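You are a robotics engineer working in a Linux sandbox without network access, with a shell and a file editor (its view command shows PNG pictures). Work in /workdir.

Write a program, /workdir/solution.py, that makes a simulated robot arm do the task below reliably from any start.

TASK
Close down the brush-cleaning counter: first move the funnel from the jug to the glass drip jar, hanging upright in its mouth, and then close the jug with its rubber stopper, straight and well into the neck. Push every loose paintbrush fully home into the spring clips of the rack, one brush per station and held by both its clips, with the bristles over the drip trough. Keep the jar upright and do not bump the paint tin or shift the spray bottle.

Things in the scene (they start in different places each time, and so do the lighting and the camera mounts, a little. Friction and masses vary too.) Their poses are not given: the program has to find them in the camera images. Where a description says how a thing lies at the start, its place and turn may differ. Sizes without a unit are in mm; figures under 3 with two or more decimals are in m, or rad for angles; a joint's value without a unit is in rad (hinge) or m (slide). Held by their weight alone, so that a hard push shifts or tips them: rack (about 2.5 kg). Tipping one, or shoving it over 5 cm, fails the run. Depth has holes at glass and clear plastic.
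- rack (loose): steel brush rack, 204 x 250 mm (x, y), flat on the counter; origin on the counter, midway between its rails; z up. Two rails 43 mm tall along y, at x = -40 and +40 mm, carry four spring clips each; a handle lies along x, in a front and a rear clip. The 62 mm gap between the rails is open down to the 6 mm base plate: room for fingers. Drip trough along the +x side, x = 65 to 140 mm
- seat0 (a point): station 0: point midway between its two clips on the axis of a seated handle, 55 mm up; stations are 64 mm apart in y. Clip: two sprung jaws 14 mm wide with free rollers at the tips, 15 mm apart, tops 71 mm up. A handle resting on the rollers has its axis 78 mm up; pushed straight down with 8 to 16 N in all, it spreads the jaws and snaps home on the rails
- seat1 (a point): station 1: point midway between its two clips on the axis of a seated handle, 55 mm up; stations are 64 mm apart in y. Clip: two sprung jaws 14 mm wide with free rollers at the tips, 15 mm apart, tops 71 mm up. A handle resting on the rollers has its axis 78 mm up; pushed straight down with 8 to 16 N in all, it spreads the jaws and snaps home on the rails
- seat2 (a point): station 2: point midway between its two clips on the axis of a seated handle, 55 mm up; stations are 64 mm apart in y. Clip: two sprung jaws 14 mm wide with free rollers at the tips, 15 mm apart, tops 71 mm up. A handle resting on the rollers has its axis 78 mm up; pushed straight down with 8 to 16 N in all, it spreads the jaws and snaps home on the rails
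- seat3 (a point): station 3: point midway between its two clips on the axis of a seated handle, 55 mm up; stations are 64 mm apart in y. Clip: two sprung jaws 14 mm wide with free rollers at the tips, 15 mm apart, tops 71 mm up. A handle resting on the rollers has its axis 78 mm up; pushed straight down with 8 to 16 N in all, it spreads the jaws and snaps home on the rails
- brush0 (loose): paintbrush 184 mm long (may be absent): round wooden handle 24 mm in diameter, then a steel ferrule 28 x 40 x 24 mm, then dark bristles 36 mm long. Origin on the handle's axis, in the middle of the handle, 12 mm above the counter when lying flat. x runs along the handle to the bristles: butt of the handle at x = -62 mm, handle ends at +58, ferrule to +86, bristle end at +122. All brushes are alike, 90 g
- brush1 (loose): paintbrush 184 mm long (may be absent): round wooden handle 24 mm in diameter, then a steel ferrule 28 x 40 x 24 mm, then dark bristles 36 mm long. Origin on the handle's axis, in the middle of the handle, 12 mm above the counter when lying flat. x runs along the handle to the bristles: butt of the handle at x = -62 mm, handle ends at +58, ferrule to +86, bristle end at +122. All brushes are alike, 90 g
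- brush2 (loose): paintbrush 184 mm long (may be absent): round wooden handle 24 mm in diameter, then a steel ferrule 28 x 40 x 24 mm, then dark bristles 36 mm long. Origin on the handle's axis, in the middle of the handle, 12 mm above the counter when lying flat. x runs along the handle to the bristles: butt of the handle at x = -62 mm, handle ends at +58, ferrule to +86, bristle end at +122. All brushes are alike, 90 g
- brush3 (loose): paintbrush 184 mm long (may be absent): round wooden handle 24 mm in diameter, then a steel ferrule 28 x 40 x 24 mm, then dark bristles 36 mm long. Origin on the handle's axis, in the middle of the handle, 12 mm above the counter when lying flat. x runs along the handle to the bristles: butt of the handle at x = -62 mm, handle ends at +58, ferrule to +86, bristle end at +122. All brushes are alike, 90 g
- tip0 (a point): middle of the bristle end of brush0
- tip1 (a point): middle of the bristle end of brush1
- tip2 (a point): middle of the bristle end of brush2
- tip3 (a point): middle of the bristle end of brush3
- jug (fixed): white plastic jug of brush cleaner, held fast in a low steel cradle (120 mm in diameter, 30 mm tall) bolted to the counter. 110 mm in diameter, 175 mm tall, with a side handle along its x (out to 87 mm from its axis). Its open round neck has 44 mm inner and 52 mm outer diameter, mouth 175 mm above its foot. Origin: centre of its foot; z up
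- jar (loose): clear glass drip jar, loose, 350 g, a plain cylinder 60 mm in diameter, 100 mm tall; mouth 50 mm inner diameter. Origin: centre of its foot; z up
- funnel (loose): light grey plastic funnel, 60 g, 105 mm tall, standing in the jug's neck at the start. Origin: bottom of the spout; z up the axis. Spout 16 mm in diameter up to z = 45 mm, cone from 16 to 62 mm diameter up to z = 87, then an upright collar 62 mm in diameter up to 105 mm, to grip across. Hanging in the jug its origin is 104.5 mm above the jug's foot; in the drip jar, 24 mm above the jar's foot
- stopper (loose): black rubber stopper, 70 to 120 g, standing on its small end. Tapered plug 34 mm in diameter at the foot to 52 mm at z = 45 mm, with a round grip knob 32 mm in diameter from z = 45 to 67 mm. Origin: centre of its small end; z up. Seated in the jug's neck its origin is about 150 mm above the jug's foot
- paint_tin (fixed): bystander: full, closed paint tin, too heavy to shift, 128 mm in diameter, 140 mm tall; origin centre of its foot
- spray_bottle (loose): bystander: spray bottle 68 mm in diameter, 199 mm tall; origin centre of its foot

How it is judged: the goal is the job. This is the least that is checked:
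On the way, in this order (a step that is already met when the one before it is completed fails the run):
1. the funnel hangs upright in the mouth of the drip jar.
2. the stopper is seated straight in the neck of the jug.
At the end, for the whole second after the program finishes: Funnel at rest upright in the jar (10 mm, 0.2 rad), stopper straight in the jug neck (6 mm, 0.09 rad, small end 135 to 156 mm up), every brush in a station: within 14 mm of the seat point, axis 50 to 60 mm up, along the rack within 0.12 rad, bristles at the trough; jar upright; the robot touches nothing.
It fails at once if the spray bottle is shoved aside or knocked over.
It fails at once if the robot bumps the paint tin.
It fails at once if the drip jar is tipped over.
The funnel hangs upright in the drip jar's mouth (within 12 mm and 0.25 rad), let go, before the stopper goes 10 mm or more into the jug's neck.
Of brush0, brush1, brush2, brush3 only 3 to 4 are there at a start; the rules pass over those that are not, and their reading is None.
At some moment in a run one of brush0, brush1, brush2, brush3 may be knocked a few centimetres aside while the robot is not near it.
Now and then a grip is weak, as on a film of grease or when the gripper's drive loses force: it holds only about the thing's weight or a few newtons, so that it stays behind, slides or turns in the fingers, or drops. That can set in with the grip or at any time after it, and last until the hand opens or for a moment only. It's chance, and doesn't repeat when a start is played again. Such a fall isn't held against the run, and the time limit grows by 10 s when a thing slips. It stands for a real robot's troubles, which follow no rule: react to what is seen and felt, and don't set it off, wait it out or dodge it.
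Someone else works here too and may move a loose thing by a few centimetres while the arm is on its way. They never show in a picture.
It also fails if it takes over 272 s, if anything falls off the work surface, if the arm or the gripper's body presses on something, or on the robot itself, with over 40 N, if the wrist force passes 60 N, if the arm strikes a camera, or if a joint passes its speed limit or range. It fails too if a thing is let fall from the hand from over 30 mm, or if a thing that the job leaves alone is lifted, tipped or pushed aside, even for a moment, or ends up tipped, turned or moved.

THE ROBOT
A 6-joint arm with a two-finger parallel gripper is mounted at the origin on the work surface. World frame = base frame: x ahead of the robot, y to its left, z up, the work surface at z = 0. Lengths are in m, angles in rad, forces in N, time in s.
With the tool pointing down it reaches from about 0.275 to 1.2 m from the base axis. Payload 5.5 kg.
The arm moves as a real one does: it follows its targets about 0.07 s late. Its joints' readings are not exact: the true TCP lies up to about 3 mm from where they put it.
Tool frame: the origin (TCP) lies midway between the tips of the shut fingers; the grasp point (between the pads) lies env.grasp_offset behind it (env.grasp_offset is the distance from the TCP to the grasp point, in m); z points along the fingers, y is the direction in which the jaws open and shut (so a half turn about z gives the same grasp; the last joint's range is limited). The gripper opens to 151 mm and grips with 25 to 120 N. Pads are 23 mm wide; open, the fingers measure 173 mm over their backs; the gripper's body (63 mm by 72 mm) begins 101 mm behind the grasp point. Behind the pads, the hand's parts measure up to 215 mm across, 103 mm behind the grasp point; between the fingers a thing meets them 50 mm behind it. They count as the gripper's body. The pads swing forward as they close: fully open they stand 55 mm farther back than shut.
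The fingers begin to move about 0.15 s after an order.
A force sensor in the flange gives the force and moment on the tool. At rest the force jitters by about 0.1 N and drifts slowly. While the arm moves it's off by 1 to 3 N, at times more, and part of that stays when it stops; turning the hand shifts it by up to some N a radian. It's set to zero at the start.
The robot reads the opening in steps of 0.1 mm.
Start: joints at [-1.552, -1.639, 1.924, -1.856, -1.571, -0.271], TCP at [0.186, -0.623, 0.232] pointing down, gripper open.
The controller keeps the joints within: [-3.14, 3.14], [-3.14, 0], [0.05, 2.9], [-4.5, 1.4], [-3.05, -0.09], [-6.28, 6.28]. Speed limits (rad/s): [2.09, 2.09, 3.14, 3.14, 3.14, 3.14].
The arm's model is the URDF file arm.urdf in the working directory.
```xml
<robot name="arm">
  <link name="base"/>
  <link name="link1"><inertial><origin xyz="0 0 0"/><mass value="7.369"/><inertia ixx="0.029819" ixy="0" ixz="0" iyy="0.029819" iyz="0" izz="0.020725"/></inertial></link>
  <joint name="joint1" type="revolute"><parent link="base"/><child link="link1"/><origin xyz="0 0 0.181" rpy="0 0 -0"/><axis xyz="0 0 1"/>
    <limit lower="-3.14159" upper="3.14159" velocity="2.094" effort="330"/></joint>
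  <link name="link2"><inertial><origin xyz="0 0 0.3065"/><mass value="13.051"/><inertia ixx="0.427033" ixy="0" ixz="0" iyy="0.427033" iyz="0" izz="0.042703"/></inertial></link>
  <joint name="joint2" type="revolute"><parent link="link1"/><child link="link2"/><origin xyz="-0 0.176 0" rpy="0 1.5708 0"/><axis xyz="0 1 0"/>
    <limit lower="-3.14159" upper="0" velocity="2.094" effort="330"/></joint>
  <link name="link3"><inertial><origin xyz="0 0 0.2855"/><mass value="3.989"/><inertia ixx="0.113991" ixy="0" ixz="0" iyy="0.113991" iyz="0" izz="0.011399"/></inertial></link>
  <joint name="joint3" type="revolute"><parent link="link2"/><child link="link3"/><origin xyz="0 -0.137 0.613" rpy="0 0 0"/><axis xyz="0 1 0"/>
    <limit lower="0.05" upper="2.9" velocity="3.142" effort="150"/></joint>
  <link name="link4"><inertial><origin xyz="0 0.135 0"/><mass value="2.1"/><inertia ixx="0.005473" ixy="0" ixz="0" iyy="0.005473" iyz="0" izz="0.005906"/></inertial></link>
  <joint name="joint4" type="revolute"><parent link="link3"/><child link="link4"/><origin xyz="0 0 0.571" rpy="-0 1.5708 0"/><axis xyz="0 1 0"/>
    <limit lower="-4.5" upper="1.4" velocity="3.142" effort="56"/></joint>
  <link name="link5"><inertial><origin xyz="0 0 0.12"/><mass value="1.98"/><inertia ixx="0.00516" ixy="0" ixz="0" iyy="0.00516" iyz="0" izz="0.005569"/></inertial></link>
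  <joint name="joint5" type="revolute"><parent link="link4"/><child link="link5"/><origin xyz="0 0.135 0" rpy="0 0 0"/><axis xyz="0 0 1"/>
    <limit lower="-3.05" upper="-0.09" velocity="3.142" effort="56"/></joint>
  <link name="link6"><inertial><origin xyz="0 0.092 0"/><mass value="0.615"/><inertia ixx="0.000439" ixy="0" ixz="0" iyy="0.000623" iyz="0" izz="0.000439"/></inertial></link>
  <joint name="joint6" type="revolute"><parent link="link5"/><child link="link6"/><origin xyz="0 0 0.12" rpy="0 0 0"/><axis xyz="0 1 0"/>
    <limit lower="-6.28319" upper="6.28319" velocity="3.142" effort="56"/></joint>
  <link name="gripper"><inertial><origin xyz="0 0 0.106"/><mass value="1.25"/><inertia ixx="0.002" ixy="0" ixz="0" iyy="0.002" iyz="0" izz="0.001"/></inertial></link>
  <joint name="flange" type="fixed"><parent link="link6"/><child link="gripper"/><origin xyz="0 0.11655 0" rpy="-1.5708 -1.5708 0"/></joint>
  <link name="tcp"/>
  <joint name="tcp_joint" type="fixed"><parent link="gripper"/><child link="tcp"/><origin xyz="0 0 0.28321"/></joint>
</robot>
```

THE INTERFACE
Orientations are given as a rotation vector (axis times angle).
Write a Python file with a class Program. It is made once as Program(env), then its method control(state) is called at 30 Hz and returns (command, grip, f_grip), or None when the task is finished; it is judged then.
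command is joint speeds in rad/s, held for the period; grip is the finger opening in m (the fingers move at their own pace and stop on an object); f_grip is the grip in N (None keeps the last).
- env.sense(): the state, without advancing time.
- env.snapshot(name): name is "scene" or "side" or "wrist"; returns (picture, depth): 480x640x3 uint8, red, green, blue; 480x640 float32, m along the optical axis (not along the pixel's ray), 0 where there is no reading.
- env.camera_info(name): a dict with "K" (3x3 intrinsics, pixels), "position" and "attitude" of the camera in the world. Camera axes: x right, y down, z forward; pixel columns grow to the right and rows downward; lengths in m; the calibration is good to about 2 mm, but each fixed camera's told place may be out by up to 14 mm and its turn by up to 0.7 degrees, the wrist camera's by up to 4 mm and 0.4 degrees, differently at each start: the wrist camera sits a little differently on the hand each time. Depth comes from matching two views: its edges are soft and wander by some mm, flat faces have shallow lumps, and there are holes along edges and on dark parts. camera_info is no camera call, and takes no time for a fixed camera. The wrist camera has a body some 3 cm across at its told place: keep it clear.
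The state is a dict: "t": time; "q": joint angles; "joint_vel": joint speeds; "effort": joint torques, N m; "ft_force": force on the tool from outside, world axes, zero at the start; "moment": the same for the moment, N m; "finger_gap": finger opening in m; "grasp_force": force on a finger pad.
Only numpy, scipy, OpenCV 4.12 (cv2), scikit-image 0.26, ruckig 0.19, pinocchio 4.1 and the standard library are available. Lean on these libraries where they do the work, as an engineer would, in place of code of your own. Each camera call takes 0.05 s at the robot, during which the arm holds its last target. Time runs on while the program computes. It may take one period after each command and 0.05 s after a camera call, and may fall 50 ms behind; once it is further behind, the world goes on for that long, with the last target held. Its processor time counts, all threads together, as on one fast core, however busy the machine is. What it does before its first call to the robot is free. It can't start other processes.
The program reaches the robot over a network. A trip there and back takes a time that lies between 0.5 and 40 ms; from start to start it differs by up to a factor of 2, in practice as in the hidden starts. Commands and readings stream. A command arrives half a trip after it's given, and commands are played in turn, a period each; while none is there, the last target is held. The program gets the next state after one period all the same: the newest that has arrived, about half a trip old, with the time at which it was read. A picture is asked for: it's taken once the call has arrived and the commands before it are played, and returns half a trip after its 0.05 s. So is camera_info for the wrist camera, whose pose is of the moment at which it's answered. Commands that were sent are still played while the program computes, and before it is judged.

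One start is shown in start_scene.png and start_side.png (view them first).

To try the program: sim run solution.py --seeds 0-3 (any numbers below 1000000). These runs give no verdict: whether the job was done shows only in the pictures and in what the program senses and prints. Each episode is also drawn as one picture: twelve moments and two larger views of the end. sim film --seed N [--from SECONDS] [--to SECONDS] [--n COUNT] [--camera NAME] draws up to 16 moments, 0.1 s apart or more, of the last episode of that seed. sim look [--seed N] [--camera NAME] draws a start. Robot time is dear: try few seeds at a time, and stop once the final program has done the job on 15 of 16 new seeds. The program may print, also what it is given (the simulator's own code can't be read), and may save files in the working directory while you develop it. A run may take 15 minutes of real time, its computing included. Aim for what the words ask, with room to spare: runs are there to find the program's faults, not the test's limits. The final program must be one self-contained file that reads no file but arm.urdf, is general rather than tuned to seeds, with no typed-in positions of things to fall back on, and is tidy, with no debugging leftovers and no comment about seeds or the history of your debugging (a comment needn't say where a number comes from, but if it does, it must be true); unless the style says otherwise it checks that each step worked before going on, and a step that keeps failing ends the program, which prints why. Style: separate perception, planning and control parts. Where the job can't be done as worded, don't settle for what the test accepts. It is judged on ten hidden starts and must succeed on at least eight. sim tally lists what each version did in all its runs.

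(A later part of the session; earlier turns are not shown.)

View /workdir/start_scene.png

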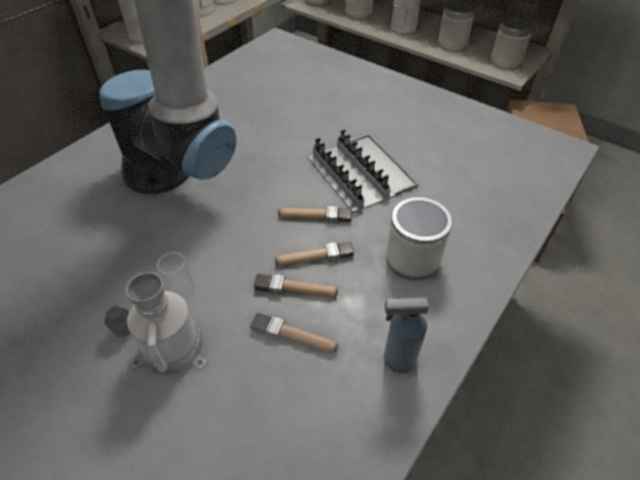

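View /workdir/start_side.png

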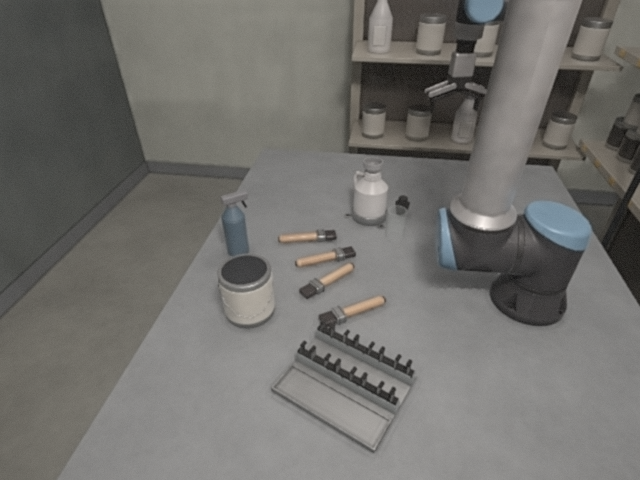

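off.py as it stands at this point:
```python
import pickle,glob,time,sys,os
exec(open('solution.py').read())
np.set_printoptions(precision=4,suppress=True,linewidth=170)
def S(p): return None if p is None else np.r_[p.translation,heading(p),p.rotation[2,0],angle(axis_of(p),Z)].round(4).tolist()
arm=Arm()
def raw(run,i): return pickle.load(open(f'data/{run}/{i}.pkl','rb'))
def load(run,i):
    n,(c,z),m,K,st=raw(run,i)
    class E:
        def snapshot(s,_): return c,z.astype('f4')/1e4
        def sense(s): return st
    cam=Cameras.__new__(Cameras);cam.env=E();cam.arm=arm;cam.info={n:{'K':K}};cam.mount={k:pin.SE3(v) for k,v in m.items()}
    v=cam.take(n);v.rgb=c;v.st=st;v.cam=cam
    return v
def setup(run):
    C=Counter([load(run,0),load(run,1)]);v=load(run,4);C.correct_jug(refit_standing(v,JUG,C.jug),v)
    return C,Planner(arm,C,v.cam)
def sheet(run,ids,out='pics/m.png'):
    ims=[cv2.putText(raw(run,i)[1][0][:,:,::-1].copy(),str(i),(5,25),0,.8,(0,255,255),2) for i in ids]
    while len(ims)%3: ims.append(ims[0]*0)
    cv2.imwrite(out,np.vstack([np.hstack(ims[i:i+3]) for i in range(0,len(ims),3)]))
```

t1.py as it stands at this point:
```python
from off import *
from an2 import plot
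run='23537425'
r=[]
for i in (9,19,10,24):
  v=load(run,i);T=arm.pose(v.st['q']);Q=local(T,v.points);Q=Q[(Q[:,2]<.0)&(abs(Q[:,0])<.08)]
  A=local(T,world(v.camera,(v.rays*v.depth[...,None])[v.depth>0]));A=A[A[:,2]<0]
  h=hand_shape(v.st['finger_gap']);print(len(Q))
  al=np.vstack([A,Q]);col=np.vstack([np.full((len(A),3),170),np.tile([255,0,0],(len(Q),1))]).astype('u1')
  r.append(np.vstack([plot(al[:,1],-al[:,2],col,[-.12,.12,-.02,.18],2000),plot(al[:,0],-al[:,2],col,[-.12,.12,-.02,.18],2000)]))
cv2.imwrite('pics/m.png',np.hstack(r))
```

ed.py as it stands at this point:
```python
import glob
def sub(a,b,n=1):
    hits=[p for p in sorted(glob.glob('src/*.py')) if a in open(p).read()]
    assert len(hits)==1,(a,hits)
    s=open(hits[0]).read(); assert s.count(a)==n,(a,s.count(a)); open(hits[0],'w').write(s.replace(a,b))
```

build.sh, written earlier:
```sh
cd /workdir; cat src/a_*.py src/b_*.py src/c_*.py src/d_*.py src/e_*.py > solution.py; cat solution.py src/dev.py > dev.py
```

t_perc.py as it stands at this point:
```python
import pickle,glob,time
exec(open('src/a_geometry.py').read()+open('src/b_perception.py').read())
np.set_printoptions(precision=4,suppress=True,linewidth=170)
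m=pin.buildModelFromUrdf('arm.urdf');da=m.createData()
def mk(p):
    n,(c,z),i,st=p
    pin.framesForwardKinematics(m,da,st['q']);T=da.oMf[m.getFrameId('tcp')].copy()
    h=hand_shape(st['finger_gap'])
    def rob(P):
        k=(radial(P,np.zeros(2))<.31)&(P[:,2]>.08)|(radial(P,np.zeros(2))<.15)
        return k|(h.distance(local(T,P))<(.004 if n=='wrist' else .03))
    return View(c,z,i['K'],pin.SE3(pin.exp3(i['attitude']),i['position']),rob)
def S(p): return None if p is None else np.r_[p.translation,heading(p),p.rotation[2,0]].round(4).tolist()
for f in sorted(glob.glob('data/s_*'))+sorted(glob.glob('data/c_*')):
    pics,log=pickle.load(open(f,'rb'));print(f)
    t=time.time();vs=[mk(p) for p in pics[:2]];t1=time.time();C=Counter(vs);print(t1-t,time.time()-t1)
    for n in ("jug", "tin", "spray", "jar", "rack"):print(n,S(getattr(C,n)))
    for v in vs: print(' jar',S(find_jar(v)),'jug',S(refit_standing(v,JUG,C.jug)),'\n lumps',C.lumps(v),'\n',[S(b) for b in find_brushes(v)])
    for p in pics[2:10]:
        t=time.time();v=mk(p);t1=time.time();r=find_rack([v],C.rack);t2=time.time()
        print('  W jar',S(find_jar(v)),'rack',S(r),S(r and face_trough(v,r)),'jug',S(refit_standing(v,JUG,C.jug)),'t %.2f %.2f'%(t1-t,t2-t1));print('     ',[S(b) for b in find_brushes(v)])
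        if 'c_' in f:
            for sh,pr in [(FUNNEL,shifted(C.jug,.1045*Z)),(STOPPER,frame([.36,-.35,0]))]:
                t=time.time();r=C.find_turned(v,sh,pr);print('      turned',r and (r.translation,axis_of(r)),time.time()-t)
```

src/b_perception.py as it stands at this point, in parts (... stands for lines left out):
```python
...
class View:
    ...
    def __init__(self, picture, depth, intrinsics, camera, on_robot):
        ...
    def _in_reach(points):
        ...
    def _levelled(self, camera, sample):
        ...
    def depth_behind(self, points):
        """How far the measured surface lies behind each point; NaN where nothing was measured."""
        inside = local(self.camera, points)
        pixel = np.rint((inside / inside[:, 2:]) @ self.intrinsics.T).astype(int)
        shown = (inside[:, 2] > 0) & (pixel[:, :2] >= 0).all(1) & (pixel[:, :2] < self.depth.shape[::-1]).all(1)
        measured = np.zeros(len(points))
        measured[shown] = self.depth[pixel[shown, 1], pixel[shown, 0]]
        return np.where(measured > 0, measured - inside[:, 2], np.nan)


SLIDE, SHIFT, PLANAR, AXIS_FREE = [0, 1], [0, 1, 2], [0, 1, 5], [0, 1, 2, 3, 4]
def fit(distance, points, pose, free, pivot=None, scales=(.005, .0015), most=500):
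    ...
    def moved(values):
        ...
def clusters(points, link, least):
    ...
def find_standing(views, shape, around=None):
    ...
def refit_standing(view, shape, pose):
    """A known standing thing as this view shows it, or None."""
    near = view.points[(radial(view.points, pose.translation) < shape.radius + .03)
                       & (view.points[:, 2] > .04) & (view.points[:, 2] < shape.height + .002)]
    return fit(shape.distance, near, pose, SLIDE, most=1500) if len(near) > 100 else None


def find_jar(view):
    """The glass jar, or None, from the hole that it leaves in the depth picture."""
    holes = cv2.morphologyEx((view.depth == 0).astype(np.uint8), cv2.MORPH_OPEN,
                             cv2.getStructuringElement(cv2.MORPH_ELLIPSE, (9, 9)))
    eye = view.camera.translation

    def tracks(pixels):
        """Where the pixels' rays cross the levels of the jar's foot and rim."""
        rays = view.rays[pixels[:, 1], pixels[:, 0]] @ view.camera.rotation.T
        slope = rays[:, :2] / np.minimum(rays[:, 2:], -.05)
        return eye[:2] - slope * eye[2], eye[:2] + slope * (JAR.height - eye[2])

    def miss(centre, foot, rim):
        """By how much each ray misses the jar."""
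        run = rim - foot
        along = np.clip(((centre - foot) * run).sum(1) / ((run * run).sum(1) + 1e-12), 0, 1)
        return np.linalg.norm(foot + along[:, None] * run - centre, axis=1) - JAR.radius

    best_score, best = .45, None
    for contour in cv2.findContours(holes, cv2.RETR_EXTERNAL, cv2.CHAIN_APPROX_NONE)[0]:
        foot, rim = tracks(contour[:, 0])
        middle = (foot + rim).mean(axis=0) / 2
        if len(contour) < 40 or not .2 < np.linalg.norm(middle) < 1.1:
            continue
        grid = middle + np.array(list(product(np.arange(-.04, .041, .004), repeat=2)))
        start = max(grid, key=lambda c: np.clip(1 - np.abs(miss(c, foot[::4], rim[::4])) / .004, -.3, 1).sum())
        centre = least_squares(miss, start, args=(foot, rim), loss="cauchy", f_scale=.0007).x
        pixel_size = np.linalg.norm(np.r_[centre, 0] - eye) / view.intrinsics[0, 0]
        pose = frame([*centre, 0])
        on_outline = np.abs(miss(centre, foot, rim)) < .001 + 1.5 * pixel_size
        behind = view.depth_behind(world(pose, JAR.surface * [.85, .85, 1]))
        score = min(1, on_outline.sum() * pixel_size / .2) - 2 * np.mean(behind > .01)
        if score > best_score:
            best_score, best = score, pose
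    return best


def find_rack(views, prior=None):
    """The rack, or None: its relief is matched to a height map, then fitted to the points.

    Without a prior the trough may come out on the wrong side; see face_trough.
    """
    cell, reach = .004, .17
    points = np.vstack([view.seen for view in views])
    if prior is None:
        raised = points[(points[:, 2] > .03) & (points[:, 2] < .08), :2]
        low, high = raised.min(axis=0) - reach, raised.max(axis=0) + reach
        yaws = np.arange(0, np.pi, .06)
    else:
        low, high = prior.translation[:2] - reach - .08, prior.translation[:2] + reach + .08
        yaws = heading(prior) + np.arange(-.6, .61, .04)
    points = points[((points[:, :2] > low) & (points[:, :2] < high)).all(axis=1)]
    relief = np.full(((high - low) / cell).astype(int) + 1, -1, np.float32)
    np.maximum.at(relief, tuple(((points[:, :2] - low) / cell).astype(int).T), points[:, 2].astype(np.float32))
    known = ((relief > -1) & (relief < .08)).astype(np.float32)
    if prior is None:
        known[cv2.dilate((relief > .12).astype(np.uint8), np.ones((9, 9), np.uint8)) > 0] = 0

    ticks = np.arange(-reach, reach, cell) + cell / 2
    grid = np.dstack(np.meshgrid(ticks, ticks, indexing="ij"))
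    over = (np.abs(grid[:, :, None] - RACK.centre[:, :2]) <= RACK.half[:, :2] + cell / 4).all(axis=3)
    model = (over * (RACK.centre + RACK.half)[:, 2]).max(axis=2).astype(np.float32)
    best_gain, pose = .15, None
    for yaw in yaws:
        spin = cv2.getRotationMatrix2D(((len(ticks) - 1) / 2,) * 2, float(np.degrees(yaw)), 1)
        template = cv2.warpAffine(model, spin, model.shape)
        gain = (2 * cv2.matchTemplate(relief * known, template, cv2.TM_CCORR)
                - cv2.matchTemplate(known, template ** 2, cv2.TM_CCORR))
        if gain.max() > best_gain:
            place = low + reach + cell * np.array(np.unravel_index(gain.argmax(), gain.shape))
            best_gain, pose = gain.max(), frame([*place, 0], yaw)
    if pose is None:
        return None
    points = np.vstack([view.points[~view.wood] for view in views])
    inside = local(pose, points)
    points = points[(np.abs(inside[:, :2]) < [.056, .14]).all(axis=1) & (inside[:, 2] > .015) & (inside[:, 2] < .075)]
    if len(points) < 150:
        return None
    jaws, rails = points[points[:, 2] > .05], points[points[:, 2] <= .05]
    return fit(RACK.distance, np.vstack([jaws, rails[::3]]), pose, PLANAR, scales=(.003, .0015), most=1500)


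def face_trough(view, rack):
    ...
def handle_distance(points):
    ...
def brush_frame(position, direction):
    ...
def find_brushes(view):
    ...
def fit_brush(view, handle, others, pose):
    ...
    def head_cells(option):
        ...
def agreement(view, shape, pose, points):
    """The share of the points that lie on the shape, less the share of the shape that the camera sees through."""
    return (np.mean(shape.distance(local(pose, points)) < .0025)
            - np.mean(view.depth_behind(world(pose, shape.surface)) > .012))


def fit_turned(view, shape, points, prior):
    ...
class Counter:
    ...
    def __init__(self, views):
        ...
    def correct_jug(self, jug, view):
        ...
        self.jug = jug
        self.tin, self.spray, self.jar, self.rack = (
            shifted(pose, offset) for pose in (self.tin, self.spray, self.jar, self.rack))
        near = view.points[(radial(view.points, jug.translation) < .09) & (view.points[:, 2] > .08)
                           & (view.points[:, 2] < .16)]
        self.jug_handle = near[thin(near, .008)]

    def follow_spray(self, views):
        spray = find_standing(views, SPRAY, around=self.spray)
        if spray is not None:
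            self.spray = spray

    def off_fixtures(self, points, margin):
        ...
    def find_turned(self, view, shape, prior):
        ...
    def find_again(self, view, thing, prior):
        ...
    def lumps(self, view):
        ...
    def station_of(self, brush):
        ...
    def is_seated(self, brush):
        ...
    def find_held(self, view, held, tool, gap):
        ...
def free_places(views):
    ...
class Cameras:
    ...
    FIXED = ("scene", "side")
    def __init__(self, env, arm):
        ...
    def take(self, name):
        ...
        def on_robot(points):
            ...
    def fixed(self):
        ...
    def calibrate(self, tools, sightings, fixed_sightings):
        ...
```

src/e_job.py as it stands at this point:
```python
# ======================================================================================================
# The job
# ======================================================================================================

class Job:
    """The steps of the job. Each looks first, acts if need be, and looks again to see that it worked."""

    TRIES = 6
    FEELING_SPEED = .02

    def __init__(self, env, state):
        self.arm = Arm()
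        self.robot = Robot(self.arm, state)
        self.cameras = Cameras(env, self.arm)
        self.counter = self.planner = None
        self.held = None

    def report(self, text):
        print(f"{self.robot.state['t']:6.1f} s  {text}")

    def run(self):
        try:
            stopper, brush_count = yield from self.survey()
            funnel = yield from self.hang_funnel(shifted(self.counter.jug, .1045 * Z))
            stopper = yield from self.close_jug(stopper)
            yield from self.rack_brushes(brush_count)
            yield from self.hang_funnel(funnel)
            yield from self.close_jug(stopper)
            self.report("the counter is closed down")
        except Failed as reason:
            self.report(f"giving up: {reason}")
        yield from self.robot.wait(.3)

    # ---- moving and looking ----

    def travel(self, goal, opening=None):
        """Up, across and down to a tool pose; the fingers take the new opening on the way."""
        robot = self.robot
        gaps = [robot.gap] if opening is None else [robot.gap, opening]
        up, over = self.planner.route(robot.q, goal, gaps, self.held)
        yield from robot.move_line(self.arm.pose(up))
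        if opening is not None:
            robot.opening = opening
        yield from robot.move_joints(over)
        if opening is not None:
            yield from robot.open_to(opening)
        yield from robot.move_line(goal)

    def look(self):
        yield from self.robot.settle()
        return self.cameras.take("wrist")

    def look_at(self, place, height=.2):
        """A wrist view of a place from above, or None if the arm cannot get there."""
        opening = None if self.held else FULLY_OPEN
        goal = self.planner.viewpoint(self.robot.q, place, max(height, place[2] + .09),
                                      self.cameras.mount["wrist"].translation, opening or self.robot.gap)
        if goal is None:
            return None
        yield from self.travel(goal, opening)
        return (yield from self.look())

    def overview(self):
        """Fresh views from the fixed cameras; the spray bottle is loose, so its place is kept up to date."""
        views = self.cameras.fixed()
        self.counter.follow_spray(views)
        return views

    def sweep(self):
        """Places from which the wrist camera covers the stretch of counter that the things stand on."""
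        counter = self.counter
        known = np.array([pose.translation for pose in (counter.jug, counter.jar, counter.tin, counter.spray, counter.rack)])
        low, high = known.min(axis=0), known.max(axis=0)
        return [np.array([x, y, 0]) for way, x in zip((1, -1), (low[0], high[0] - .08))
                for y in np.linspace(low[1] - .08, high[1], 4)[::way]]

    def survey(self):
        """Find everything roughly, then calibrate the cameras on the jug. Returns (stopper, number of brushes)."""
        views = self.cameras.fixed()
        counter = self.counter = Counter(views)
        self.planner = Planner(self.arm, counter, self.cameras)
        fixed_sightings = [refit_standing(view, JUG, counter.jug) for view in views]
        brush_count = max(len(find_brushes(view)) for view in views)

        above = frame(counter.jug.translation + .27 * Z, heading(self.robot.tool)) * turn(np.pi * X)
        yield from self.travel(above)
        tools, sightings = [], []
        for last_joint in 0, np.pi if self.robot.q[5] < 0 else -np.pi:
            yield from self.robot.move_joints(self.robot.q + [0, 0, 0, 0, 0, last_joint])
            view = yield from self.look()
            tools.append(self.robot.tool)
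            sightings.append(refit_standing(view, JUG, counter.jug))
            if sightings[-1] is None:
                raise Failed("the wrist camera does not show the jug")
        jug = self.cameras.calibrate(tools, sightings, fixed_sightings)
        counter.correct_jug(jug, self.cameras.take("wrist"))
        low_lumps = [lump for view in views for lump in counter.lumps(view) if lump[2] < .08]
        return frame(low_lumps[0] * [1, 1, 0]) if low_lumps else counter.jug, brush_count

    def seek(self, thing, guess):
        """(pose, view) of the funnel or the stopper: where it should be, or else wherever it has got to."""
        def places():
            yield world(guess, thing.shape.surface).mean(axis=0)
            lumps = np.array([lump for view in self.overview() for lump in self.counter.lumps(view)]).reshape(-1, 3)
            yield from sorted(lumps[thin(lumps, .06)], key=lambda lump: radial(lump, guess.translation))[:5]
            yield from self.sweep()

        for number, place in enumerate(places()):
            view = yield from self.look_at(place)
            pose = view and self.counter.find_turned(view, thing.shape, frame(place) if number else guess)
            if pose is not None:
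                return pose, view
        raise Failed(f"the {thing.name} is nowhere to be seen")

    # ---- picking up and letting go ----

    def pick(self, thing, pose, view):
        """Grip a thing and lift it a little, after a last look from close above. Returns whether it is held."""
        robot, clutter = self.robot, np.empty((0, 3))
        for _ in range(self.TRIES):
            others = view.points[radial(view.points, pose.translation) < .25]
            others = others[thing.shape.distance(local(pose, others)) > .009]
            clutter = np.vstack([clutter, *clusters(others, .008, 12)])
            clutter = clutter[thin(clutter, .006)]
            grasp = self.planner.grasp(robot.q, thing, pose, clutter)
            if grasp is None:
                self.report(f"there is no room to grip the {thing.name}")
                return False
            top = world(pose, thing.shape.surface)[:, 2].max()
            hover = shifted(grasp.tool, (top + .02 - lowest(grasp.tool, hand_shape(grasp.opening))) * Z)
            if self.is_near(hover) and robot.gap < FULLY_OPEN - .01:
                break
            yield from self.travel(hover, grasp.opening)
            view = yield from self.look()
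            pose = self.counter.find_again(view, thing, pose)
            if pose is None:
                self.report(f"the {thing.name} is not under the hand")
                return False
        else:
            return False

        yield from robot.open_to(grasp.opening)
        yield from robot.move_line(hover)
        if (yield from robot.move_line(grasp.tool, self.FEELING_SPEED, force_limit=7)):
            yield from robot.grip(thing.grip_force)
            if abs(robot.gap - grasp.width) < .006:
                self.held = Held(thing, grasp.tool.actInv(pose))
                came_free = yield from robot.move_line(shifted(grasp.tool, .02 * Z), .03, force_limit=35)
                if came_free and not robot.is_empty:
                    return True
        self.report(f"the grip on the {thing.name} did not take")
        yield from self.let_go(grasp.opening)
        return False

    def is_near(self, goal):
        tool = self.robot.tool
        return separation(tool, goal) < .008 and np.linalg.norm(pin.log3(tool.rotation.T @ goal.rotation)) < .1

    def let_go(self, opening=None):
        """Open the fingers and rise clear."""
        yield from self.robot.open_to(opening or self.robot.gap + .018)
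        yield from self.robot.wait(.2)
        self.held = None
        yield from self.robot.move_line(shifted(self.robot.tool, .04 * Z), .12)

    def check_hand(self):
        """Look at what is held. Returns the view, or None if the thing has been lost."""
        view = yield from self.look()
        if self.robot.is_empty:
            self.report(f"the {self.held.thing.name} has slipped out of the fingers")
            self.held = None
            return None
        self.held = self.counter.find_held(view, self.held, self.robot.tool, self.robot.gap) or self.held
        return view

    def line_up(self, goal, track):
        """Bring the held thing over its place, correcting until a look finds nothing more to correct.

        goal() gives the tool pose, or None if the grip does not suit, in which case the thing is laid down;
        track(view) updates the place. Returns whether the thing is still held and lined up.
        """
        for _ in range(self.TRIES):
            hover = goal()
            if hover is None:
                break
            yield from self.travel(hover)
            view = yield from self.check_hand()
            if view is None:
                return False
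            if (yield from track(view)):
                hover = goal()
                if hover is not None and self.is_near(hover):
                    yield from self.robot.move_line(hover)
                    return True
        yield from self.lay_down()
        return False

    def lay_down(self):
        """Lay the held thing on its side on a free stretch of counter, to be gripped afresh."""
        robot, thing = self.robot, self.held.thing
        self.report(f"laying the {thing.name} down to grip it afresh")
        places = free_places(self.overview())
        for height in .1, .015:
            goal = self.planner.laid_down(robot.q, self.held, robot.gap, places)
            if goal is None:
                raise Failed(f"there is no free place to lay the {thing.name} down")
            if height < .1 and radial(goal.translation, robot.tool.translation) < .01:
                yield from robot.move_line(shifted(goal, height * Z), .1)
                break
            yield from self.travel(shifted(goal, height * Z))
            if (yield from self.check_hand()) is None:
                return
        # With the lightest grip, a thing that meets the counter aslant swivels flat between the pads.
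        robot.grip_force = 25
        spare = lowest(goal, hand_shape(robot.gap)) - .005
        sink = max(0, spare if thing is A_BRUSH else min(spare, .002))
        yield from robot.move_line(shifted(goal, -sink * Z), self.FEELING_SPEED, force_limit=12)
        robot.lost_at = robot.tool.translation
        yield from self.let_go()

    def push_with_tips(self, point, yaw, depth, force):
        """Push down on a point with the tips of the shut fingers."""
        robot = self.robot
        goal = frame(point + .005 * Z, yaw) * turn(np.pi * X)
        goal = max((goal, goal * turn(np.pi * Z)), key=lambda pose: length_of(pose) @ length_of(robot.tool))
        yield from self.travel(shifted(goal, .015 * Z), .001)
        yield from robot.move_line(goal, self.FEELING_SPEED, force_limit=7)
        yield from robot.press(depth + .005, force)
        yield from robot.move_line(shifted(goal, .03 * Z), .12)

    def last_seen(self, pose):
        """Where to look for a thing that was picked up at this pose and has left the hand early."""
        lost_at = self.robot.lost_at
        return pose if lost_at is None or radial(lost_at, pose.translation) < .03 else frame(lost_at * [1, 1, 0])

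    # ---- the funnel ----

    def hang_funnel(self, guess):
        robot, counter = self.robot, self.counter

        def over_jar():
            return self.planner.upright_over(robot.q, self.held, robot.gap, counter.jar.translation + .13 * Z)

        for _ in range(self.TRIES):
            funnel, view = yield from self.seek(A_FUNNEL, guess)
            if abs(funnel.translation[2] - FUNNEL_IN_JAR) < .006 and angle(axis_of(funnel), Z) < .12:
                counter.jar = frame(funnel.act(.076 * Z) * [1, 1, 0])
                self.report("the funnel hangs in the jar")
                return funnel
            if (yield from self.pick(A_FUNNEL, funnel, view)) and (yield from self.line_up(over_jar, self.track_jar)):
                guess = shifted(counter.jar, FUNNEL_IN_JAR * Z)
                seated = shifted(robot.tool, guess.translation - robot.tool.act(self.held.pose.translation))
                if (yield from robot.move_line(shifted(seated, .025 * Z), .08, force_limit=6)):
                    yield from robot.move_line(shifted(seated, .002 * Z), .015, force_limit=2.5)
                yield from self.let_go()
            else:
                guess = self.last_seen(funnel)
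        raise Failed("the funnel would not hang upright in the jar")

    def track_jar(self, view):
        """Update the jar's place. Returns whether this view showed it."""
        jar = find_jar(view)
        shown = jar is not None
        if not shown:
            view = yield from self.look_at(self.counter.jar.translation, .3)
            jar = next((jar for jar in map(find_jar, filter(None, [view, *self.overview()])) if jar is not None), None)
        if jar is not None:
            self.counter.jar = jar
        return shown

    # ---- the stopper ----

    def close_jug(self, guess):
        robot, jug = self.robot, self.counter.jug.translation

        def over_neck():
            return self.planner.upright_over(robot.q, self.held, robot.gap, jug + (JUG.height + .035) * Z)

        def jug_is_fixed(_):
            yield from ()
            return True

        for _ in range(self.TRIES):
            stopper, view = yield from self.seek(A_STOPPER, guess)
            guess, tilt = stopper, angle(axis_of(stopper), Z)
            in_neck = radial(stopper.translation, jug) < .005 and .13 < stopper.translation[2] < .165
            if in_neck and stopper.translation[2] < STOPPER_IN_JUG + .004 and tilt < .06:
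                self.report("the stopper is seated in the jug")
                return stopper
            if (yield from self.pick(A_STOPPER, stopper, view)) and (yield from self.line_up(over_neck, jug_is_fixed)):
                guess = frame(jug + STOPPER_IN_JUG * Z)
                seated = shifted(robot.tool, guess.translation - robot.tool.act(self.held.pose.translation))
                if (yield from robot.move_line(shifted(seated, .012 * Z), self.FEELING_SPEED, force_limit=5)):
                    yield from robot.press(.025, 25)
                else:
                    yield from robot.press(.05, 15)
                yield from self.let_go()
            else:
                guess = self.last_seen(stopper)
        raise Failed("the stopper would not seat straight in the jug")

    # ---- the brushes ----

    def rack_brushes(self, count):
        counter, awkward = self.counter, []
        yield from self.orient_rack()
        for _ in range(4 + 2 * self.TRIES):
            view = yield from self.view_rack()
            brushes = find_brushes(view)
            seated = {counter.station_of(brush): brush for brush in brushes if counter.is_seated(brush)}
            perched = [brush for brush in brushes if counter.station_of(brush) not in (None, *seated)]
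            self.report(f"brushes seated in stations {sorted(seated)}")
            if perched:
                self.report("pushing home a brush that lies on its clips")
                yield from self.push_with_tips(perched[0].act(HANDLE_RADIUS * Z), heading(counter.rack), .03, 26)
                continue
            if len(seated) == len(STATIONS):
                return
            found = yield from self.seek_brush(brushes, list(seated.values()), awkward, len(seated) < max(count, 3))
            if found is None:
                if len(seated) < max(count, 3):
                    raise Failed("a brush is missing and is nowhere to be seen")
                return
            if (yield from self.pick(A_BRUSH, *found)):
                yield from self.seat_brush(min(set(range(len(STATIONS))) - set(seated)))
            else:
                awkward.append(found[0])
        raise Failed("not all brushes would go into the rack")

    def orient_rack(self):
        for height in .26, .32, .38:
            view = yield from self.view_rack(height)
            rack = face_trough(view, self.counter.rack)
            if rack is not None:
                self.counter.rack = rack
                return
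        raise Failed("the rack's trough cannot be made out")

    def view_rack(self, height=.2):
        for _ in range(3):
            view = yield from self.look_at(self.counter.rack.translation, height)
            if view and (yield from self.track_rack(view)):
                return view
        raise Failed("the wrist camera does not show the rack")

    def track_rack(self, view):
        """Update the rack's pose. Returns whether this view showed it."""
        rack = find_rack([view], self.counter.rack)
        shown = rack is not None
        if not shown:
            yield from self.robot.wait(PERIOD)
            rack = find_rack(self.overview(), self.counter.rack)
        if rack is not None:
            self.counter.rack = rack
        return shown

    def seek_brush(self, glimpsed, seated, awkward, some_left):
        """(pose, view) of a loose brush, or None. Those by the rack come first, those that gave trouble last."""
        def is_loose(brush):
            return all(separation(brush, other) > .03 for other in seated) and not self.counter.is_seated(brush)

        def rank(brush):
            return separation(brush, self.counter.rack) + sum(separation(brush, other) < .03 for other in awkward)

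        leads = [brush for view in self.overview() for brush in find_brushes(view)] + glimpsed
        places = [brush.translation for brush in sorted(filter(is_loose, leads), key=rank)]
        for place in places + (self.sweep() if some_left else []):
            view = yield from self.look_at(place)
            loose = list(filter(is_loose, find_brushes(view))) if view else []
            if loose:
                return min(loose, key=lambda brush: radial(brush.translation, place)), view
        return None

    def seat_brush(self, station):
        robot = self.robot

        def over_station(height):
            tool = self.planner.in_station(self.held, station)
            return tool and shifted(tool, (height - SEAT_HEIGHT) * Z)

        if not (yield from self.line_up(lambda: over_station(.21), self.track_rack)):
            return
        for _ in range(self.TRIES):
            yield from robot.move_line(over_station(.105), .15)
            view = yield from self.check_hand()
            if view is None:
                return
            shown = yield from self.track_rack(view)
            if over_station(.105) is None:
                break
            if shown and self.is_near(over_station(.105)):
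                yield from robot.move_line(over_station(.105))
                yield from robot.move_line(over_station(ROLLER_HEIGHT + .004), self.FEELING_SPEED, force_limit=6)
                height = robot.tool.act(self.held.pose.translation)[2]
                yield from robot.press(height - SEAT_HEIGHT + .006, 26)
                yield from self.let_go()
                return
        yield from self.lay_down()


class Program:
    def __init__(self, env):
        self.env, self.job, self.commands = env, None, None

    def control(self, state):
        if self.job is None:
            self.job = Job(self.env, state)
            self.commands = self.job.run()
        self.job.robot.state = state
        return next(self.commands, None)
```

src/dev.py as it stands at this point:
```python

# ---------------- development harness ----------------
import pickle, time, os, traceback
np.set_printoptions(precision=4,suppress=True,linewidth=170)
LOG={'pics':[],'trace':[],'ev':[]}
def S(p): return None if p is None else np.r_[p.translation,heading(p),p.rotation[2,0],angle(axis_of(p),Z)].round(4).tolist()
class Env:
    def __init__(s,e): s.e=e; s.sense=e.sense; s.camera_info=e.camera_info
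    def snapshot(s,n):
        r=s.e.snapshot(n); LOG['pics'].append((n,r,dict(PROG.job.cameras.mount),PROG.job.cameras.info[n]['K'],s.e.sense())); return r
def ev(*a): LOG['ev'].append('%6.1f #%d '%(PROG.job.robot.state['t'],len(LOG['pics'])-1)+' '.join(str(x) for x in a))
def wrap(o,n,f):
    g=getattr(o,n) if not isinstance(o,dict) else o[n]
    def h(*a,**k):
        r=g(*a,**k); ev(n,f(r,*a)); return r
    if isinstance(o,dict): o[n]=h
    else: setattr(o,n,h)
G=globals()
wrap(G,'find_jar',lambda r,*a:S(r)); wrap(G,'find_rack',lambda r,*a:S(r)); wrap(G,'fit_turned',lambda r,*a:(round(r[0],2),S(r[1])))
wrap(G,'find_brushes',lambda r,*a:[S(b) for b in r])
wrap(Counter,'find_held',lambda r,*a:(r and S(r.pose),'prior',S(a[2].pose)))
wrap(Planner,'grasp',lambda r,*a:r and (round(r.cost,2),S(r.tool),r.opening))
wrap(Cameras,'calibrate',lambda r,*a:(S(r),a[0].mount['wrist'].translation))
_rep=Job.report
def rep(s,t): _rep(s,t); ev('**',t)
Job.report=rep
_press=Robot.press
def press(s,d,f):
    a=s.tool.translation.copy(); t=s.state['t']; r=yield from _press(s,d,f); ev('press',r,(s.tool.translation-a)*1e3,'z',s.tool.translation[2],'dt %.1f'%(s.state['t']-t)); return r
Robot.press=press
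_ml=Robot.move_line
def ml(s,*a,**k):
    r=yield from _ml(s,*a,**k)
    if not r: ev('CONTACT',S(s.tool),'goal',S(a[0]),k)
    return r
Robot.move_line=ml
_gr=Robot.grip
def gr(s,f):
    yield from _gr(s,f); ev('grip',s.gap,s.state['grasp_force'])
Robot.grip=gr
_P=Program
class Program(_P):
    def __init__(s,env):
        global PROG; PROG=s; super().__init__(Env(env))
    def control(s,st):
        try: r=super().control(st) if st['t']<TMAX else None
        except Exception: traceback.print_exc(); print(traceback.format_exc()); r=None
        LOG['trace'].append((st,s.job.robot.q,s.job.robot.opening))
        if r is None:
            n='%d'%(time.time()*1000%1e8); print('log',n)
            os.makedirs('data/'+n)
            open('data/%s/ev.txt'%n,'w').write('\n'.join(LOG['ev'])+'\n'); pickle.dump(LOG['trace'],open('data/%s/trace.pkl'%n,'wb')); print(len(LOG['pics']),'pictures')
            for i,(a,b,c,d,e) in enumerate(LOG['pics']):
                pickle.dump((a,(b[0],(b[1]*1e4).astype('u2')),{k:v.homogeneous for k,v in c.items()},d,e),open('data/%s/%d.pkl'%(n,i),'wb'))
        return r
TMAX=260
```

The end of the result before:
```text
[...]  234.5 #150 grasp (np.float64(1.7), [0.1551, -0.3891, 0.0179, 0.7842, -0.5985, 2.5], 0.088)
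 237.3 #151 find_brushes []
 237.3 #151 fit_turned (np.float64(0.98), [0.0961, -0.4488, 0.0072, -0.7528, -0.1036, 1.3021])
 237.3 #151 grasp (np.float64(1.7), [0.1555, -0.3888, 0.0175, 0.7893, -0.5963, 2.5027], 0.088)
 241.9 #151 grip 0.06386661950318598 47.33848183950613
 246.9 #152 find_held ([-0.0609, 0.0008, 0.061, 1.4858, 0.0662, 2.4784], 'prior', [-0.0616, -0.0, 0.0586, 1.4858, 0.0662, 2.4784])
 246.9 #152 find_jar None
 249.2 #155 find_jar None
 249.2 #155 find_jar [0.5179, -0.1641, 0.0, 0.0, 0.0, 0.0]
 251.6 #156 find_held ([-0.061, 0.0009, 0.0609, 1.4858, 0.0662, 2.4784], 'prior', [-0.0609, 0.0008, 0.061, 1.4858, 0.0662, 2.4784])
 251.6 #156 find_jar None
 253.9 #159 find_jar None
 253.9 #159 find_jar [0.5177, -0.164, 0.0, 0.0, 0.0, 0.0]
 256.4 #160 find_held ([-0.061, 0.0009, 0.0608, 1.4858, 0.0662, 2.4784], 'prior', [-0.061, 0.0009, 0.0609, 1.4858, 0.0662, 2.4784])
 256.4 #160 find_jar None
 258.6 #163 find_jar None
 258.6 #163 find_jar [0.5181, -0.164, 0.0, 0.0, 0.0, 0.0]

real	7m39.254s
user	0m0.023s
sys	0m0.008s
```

```bash
cd /workdir; cat > t1.py <<'E'
from off import *
ims=[]
for run,i in [('24046601',7),('24046601',8),('24046601',36),('24037201',7),('24037201',8),('24037201',36)]:
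    n,(c,z),m,K,st=raw(run,i);c=c[:,:,::-1].copy();c[z==0]=(c[z==0]*.5+[0,0,120]).astype('u1');ims.append(c)
cv2.imwrite('pics/m.png',np.vstack([np.hstack(ims[:3]),np.hstack(ims[3:])]))
E
python t1.py; head -30 data/24037201/ev.txt | cut -c1-150
```

View /workdir/pics/m.png

```text
   0.0 #1 find_jar [0.4351, -0.4642, 0.0, 0.0, 0.0, 0.0]
   0.0 #1 find_rack [0.5532, 0.3036, 0.0, 1.2836, 0.0, 0.0]
   0.0 #1 find_brushes [[0.6184, -0.0657, 0.0126, 2.5117, -0.0085, 0.0085], [0.4638, -0.1528, 0.0103, 1.5727, 0.0422, 0.0422], [0.4361, 0.0238, 0.0113
   0.0 #1 find_brushes [[0.5997, 0.1303, 0.0111, -1.3347, 0.0155, 0.0155], [0.4389, 0.0264, 0.0125, 0.7691, 0.0376, 0.0376], [0.6182, -0.0646, 0.0118,
   5.6 #3 calibrate ([0.626, -0.2715, 0.0, 0.0, 0.0, 0.0], array([ 0.095 , -0.0122, -0.2236]))
   6.8 #5 find_brushes [[0.4584, -0.229, 0.0082, -1.6043, -0.0804, 0.0805]]
   6.8 #5 fit_turned (np.float64(0.95), [0.626, -0.2727, 0.1058, -0.0, -0.0029, 0.0079])
   6.8 #5 grasp (np.float64(0.0), [0.6262, -0.2721, 0.1815, 1.8606, 0.0, 3.1416], 0.088)
   8.4 #6 find_brushes [[0.4615, -0.1426, 0.0119, 1.5355, 0.007, 0.007], [0.6781, -0.11, 0.0086, -0.6693, -0.0737, 0.0738]]
   8.4 #6 fit_turned (np.float64(0.97), [0.6271, -0.272, 0.1052, 0.0001, 0.0105, 0.0109])
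   8.4 #6 grasp (np.float64(0.0), [0.6263, -0.2717, 0.181, 1.8606, 0.0, 3.1416], 0.088)
  11.8 #6 grip 0.0639193311489221 46.7149062466342
  17.1 #7 find_held ([-0.0004, 0.0014, 0.0765, 1.8605, -0.0105, 3.1307], 'prior', [-0.0005, 0.0008, 0.0757, 1.8605, -0.0105, 3.1307])
  17.1 #7 find_jar None
  18.7 #10 find_jar None
  18.7 #10 find_jar [0.4302, -0.4576, 0.0, 0.0, 0.0, 0.0]
  20.6 #11 find_held ([-0.0006, 0.0013, 0.0765, 1.8605, -0.0105, 3.1307], 'prior', [-0.0004, 0.0014, 0.0765, 1.8605, -0.0105, 3.1307])
  20.6 #11 find_jar None
  22.3 #14 find_jar None
  22.3 #14 find_jar [0.4304, -0.4576, 0.0, 0.0, 0.0, 0.0]
  24.1 #15 find_held ([-0.0005, 0.0013, 0.0762, 1.8605, -0.0105, 3.1307], 'prior', [-0.0006, 0.0013, 0.0765, 1.8605, -0.0105, 3.1307])
  24.1 #15 find_jar None
  25.8 #18 find_jar None
  25.8 #18 find_jar [0.4302, -0.4576, 0.0, 0.0, 0.0, 0.0]
  27.6 #19 find_held ([-0.0005, 0.0013, 0.0763, 1.8605, -0.0105, 3.1307], 'prior', [-0.0005, 0.0013, 0.0762, 1.8605, -0.0105, 3.1307])
  27.6 #19 find_jar None
  29.2 #22 find_jar None
  29.2 #22 find_jar [0.4302, -0.4577, 0.0, 0.0, 0.0, 0.0]
  31.0 #23 find_held ([-0.0004, 0.0013, 0.0766, 1.8605, -0.0105, 3.1307], 'prior', [-0.0005, 0.0013, 0.0763, 1.8605, -0.0105, 3.1307])
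  31.0 #23 find_jar None
```

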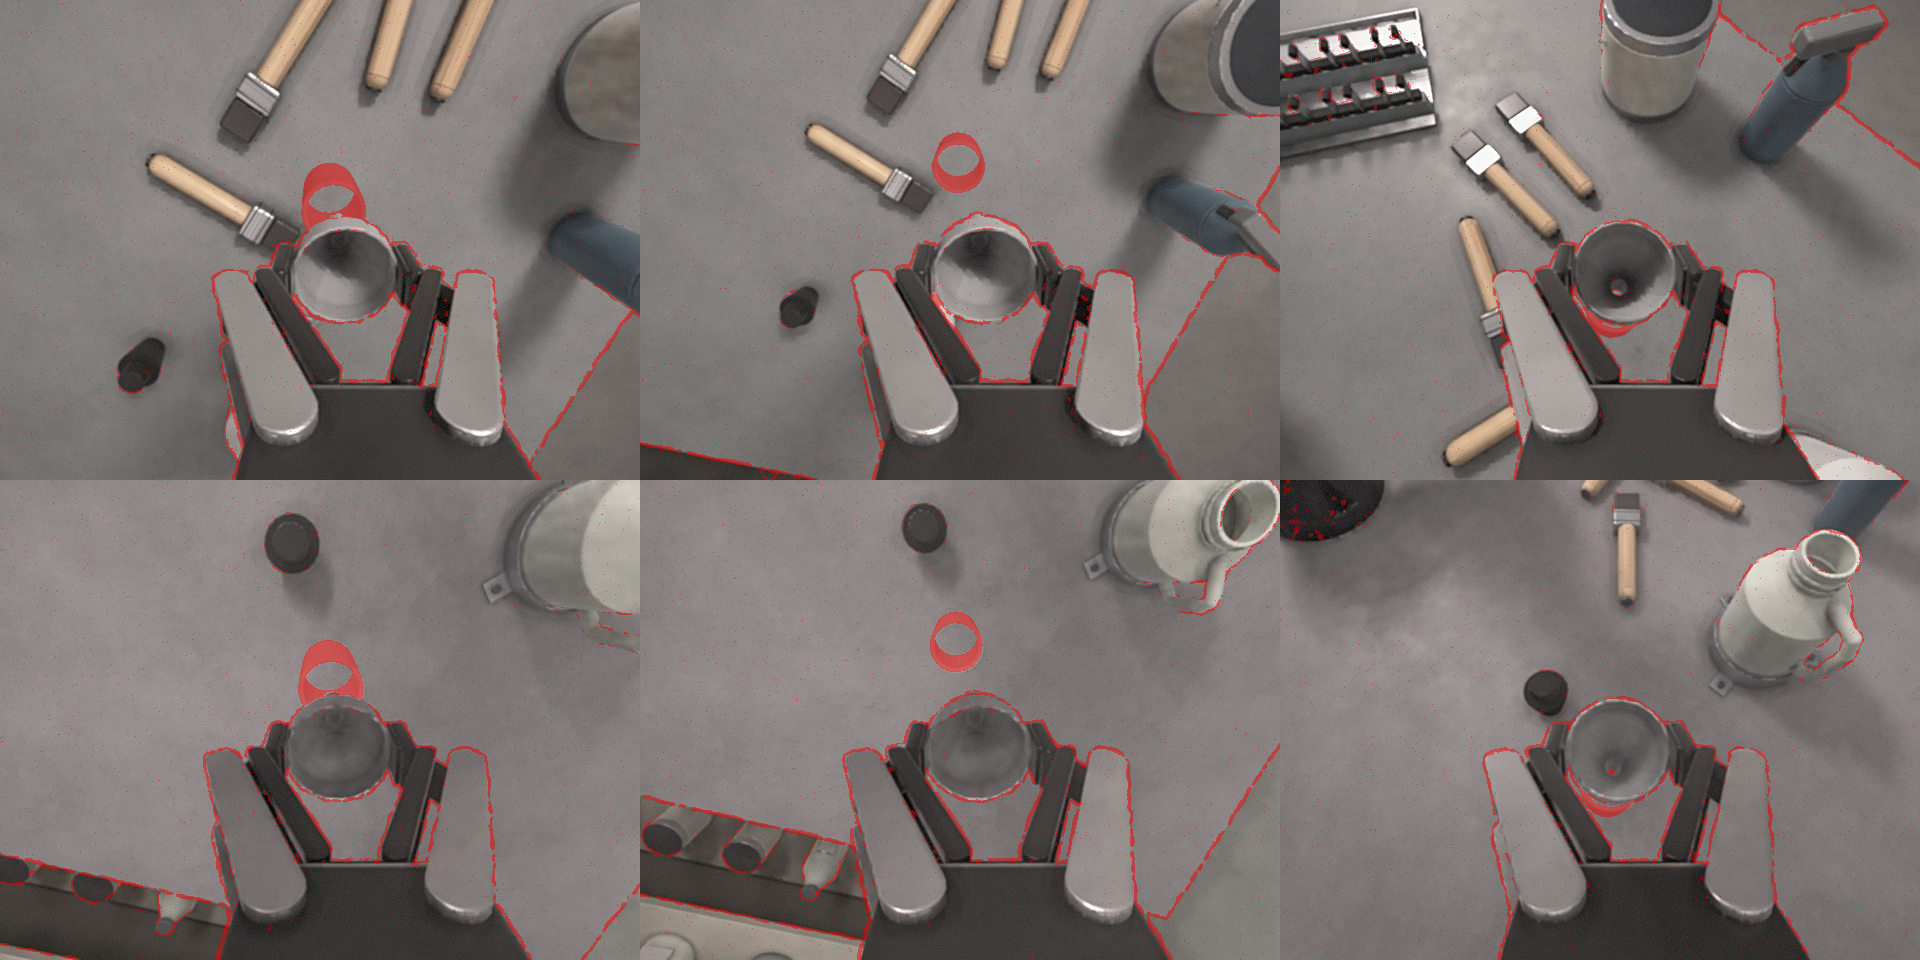

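```bash
cd /workdir; python - <<'E'
from ed import sub
p='src/b_perception.py';s=open(p).read()
a=s.index('def find_jar');b=s.index('def find_rack')
s=s[:a]+'''def find_jar(view):
    """The glass jar, or None, from the hole that its wall leaves in the depth picture."""
    def holes(width):
        disc = cv2.getStructuringElement(cv2.MORPH_ELLIPSE, (width, width))
        mask = cv2.morphologyEx((view.depth == 0).astype(np.uint8), cv2.MORPH_OPEN, disc)
        return [contour[:, 0] for contour in cv2.findContours(mask, cv2.RETR_LIST, cv2.CHAIN_APPROX_NONE)[0]]

    def tracks(pixels):
        """Where the pixels' rays cross the levels of the jar's foot and rim."""
        eye, rays = view.camera.translation, view.rays[pixels[:, 1], pixels[:, 0]] @ view.camera.rotation.T
        slope = rays[:, :2] / np.minimum(rays[:, 2:], -.05)
        return eye[:2] - slope * eye[2], eye[:2] + slope * (JAR.height - eye[2])

    def miss(centre, foot, rim):
        """By how much each ray misses the jar."""
        run = rim - foot
        along = np.clip(((centre - foot) * run).sum(1) / ((run * run).sum(1) + 1e-12), 0, 1)
        return np.linalg.norm(foot + along[:, None] * run - centre, axis=1) - JAR.radius

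    wall = JAR.surface[radial(JAR.surface, np.zeros(2)) > .029] * [.93, .93, .96] + .002 * Z
    offsets = np.array([(x, y, 0) for x, y in product(np.arange(-.045, .046, .003), repeat=2)])
    best_score, best = .3, None
    for contour in sorted(holes(9), key=len, reverse=True)[:6]:
        middle = np.r_[np.mean(tracks(contour), axis=(0, 1)), 0]
        if len(contour) < 40 or not View.in_reach(middle):
            continue
        behind = view.depth_behind(((middle + offsets)[:, None] + wall).reshape(-1, 3)).reshape(len(offsets), -1)
        scores = np.isinf(behind).mean(axis=1) - 3 * (np.isfinite(behind) & (behind > 0)).mean(axis=1)
        if scores.max() > best_score:
            best_score, best = scores.max(), (middle + offsets[scores.argmax()])[:2]
    if best is None:
        return None
    foot, rim = tracks(np.vstack(holes(3)))
    outline = np.abs(miss(best, foot, rim)) < .005
    return frame([*least_squares(miss, best, args=(foot[outline], rim[outline]), loss="cauchy", f_scale=.001).x, 0])


'''+s[b:]
s=s.replace('_in_reach','in_reach')
s=s.replace('''each point; NaN where nothing was measured."""''','''each point: inf at a hole, NaN outside the picture."""''')
s=s.replace('''        measured = np.zeros(len(points))
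''','''        measured = np.full(len(points), np.nan)
''')
s=s.replace("return np.where(measured > 0, measured - inside[:, 2], np.nan)","return np.where(measured == 0, np.inf, measured - inside[:, 2])")
s=s.replace('''    return (np.mean(shape.distance(local(pose, points)) < .0025)
            - np.mean(view.depth_behind(world(pose, shape.surface)) > .012))''','''    behind = view.depth_behind(world(pose, shape.surface))
    return np.mean(shape.distance(local(pose, points)) < .0025) - np.mean(np.isfinite(behind) & (behind > .012))''')
s=s.replace('''    def follow_spray(''','''    def follow_jar(self, view):
        """Update the jar's place; returns whether the view showed it."""
        jar = find_jar(view)
        if jar is not None:
            self.jar = jar
        return jar is not None

    def follow_rack(self, *views):
        """Update the rack's pose; returns whether the views showed it."""
        rack = find_rack(views, self.rack)
        if rack is not None:
            self.rack = rack
        return rack is not None

    def follow_spray(''')
open(p,'w').write(s)

p='src/e_job.py';s=open(p).read()
a=s.index('    def line_up');b=s.index('    def lay_down')
s=s[:a]+'''    def line_up(self, goal, follow=None, look_aside=None):
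        """Bring the held thing over its place, correcting until a look finds nothing more to correct.

        goal() gives the tool pose, or None if the grip does not suit, in which case the thing is laid down.
        If the place can move, follow(view) updates it, and look_aside() finds it when the hand hides it.
        Returns whether the thing is still held and lined up.
        """
        for _ in range(self.TRIES):
            hover = goal()
            if hover is None:
                break
            yield from self.travel(hover)
            view = yield from self.check_hand()
            if view is None:
                return False
            if follow and not follow(view) and look_aside:
                yield from look_aside()
                look_aside = None
            hover = goal()
            if hover is not None and self.is_near(hover):
                yield from self.robot.move_line(hover)
                return True
        yield from self.lay_down()
        return False

'''+s[b:]
a=s.index('    def track_jar');b=s.index('    # ---- the stopper')
s=s[:a]+'''    def view_jar(self):
        for _ in range(3):
            view = yield from self.look_at(self.counter.jar.translation, .28)
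            if view and self.counter.follow_jar(view):
                return
            any(map(self.counter.follow_jar, self.overview()))
        raise Failed("the wrist camera does not show the jar")

'''+s[b:]
a=s.index('    def track_rack');b=s.index('    def seek_brush')
s=s[:a]+s[b:]
s=s.replace('''            if view and (yield from self.track_rack(view)):
                return view
''','''            if view and self.counter.follow_rack(view):
                return view
            self.counter.follow_rack(*self.overview())
''')
s=s.replace('''            if (yield from self.pick(A_FUNNEL, funnel, view)) and (yield from self.line_up(over_jar, self.track_jar)):''','''            if ((yield from self.pick(A_FUNNEL, funnel, view))
                    and (yield from self.line_up(over_jar, counter.follow_jar, self.view_jar))):''')
s=s.replace('''        def jug_is_fixed(_):
            yield from ()
            return True

''','').replace("over_neck, jug_is_fixed","over_neck")
s=s.replace("over_station(.21), self.track_rack)","over_station(.21), self.counter.follow_rack, self.view_rack)")
s=s.replace('''            shown = yield from self.track_rack(view)
''','''            self.counter.follow_rack(view)
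''').replace("if shown and self.is_near(over","if self.is_near(over")
open(p,'w').write(s)
sub("def rep(s,t): _rep(s,t); ev('**',t)","""SAID=[]
def rep(s,t):
    global TMAX
    _rep(s,t); ev('**',t); SAID.append(t)
    if SAID.count(t)>=(4 if 'seated' in t else 3): TMAX=0""")
E
sh build.sh; cat > t1.py <<'E'
from off import *
for run in ['24046601','24037201']:
  for i in [0,1,2,3,5,7,8,9,10,11,12,36,37,38,39,58,59,123,124]:
    v=load(run,i);t=time.time();print(i,raw(run,i)[0],S(find_jar(v)),'%.2f'%(time.time()-t))
E
python t1.py
```

```text
0 scene [0.5192, -0.1676, 0.0, 0.0, 0.0, 0.0] 0.06
1 side [0.5322, -0.1616, 0.0, 0.0, 0.0, 0.0] 0.05
2 wrist [0.5194, -0.1588, 0.0, 0.0, 0.0, 0.0] 0.04
3 wrist None 0.00
5 wrist None 0.00
7 wrist [0.5199, -0.1666, 0.0, 0.0, 0.0, 0.0] 0.11
8 wrist [0.5191, -0.1654, 0.0, 0.0, 0.0, 0.0] 0.08
9 scene [0.5218, -0.1661, 0.0, 0.0, 0.0, 0.0] 0.04
10 side [0.5179, -0.1693, 0.0, 0.0, 0.0, 0.0] 0.05
11 wrist [0.5199, -0.1667, 0.0, 0.0, 0.0, 0.0] 0.12
12 wrist [0.5191, -0.1654, 0.0, 0.0, 0.0, 0.0] 0.07
36 wrist [0.5202, -0.1648, 0.0, 0.0, 0.0, 0.0] 0.04
37 wrist [0.5185, -0.1654, 0.0, 0.0, 0.0, 0.0] 0.07
38 scene [0.5218, -0.1658, 0.0, 0.0, 0.0, 0.0] 0.07
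39 side [0.518, -0.1701, 0.0, 0.0, 0.0, 0.0] 0.04
58 scene [0.5214, -0.1661, 0.0, 0.0, 0.0, 0.0] 0.08
59 side [0.5177, -0.1697, 0.0, 0.0, 0.0, 0.0] 0.04
123 wrist [0.5205, -0.1646, 0.0, 0.0, 0.0, 0.0] 0.04
124 wrist [0.5184, -0.1652, 0.0, 0.0, 0.0, 0.0] 0.07
0 scene [0.4323, -0.4634, 0.0, 0.0, 0.0, 0.0] 0.04
1 side [0.4318, -0.4615, 0.0, 0.0, 0.0, 0.0] 0.04
2 wrist [0.4324, -0.4549, 0.0, 0.0, 0.0, 0.0] 0.04
3 wrist [0.4271, -0.4614, 0.0, 0.0, 0.0, 0.0] 0.04
5 wrist [0.4308, -0.4579, 0.0, 0.0, 0.0, 0.0] 0.05
7 wrist [0.4312, -0.4588, 0.0, 0.0, 0.0, 0.0] 0.11
8 wrist [0.4308, -0.4575, 0.0, 0.0, 0.0, 0.0] 0.06
9 scene [0.4273, -0.4568, 0.0, 0.0, 0.0, 0.0] 0.05
10 side [0.43, -0.4613, 0.0, 0.0, 0.0, 0.0] 0.05
11 wrist [0.4313, -0.4588, 0.0, 0.0, 0.0, 0.0] 0.11
12 wrist [0.4307, -0.4574, 0.0, 0.0, 0.0, 0.0] 0.07
36 wrist [0.4302, -0.4573, 0.0, 0.0, 0.0, 0.0] 0.04
37 wrist [0.4304, -0.4578, 0.0, 0.0, 0.0, 0.0] 0.08
38 scene [0.4275, -0.4569, 0.0, 0.0, 0.0, 0.0] 0.05
39 side [0.43, -0.4611, 0.0, 0.0, 0.0, 0.0] 0.04
58 scene [0.4274, -0.4567, 0.0, 0.0, 0.0, 0.0] 0.06
59 side [0.4297, -0.4597, 0.0, 0.0, 0.0, 0.0] 0.04
123 wrist [0.4297, -0.4575, 0.0, 0.0, 0.0, 0.0] 0.04
124 wrist [0.4306, -0.4578, 0.0, 0.0, 0.0, 0.0] 0.08
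```

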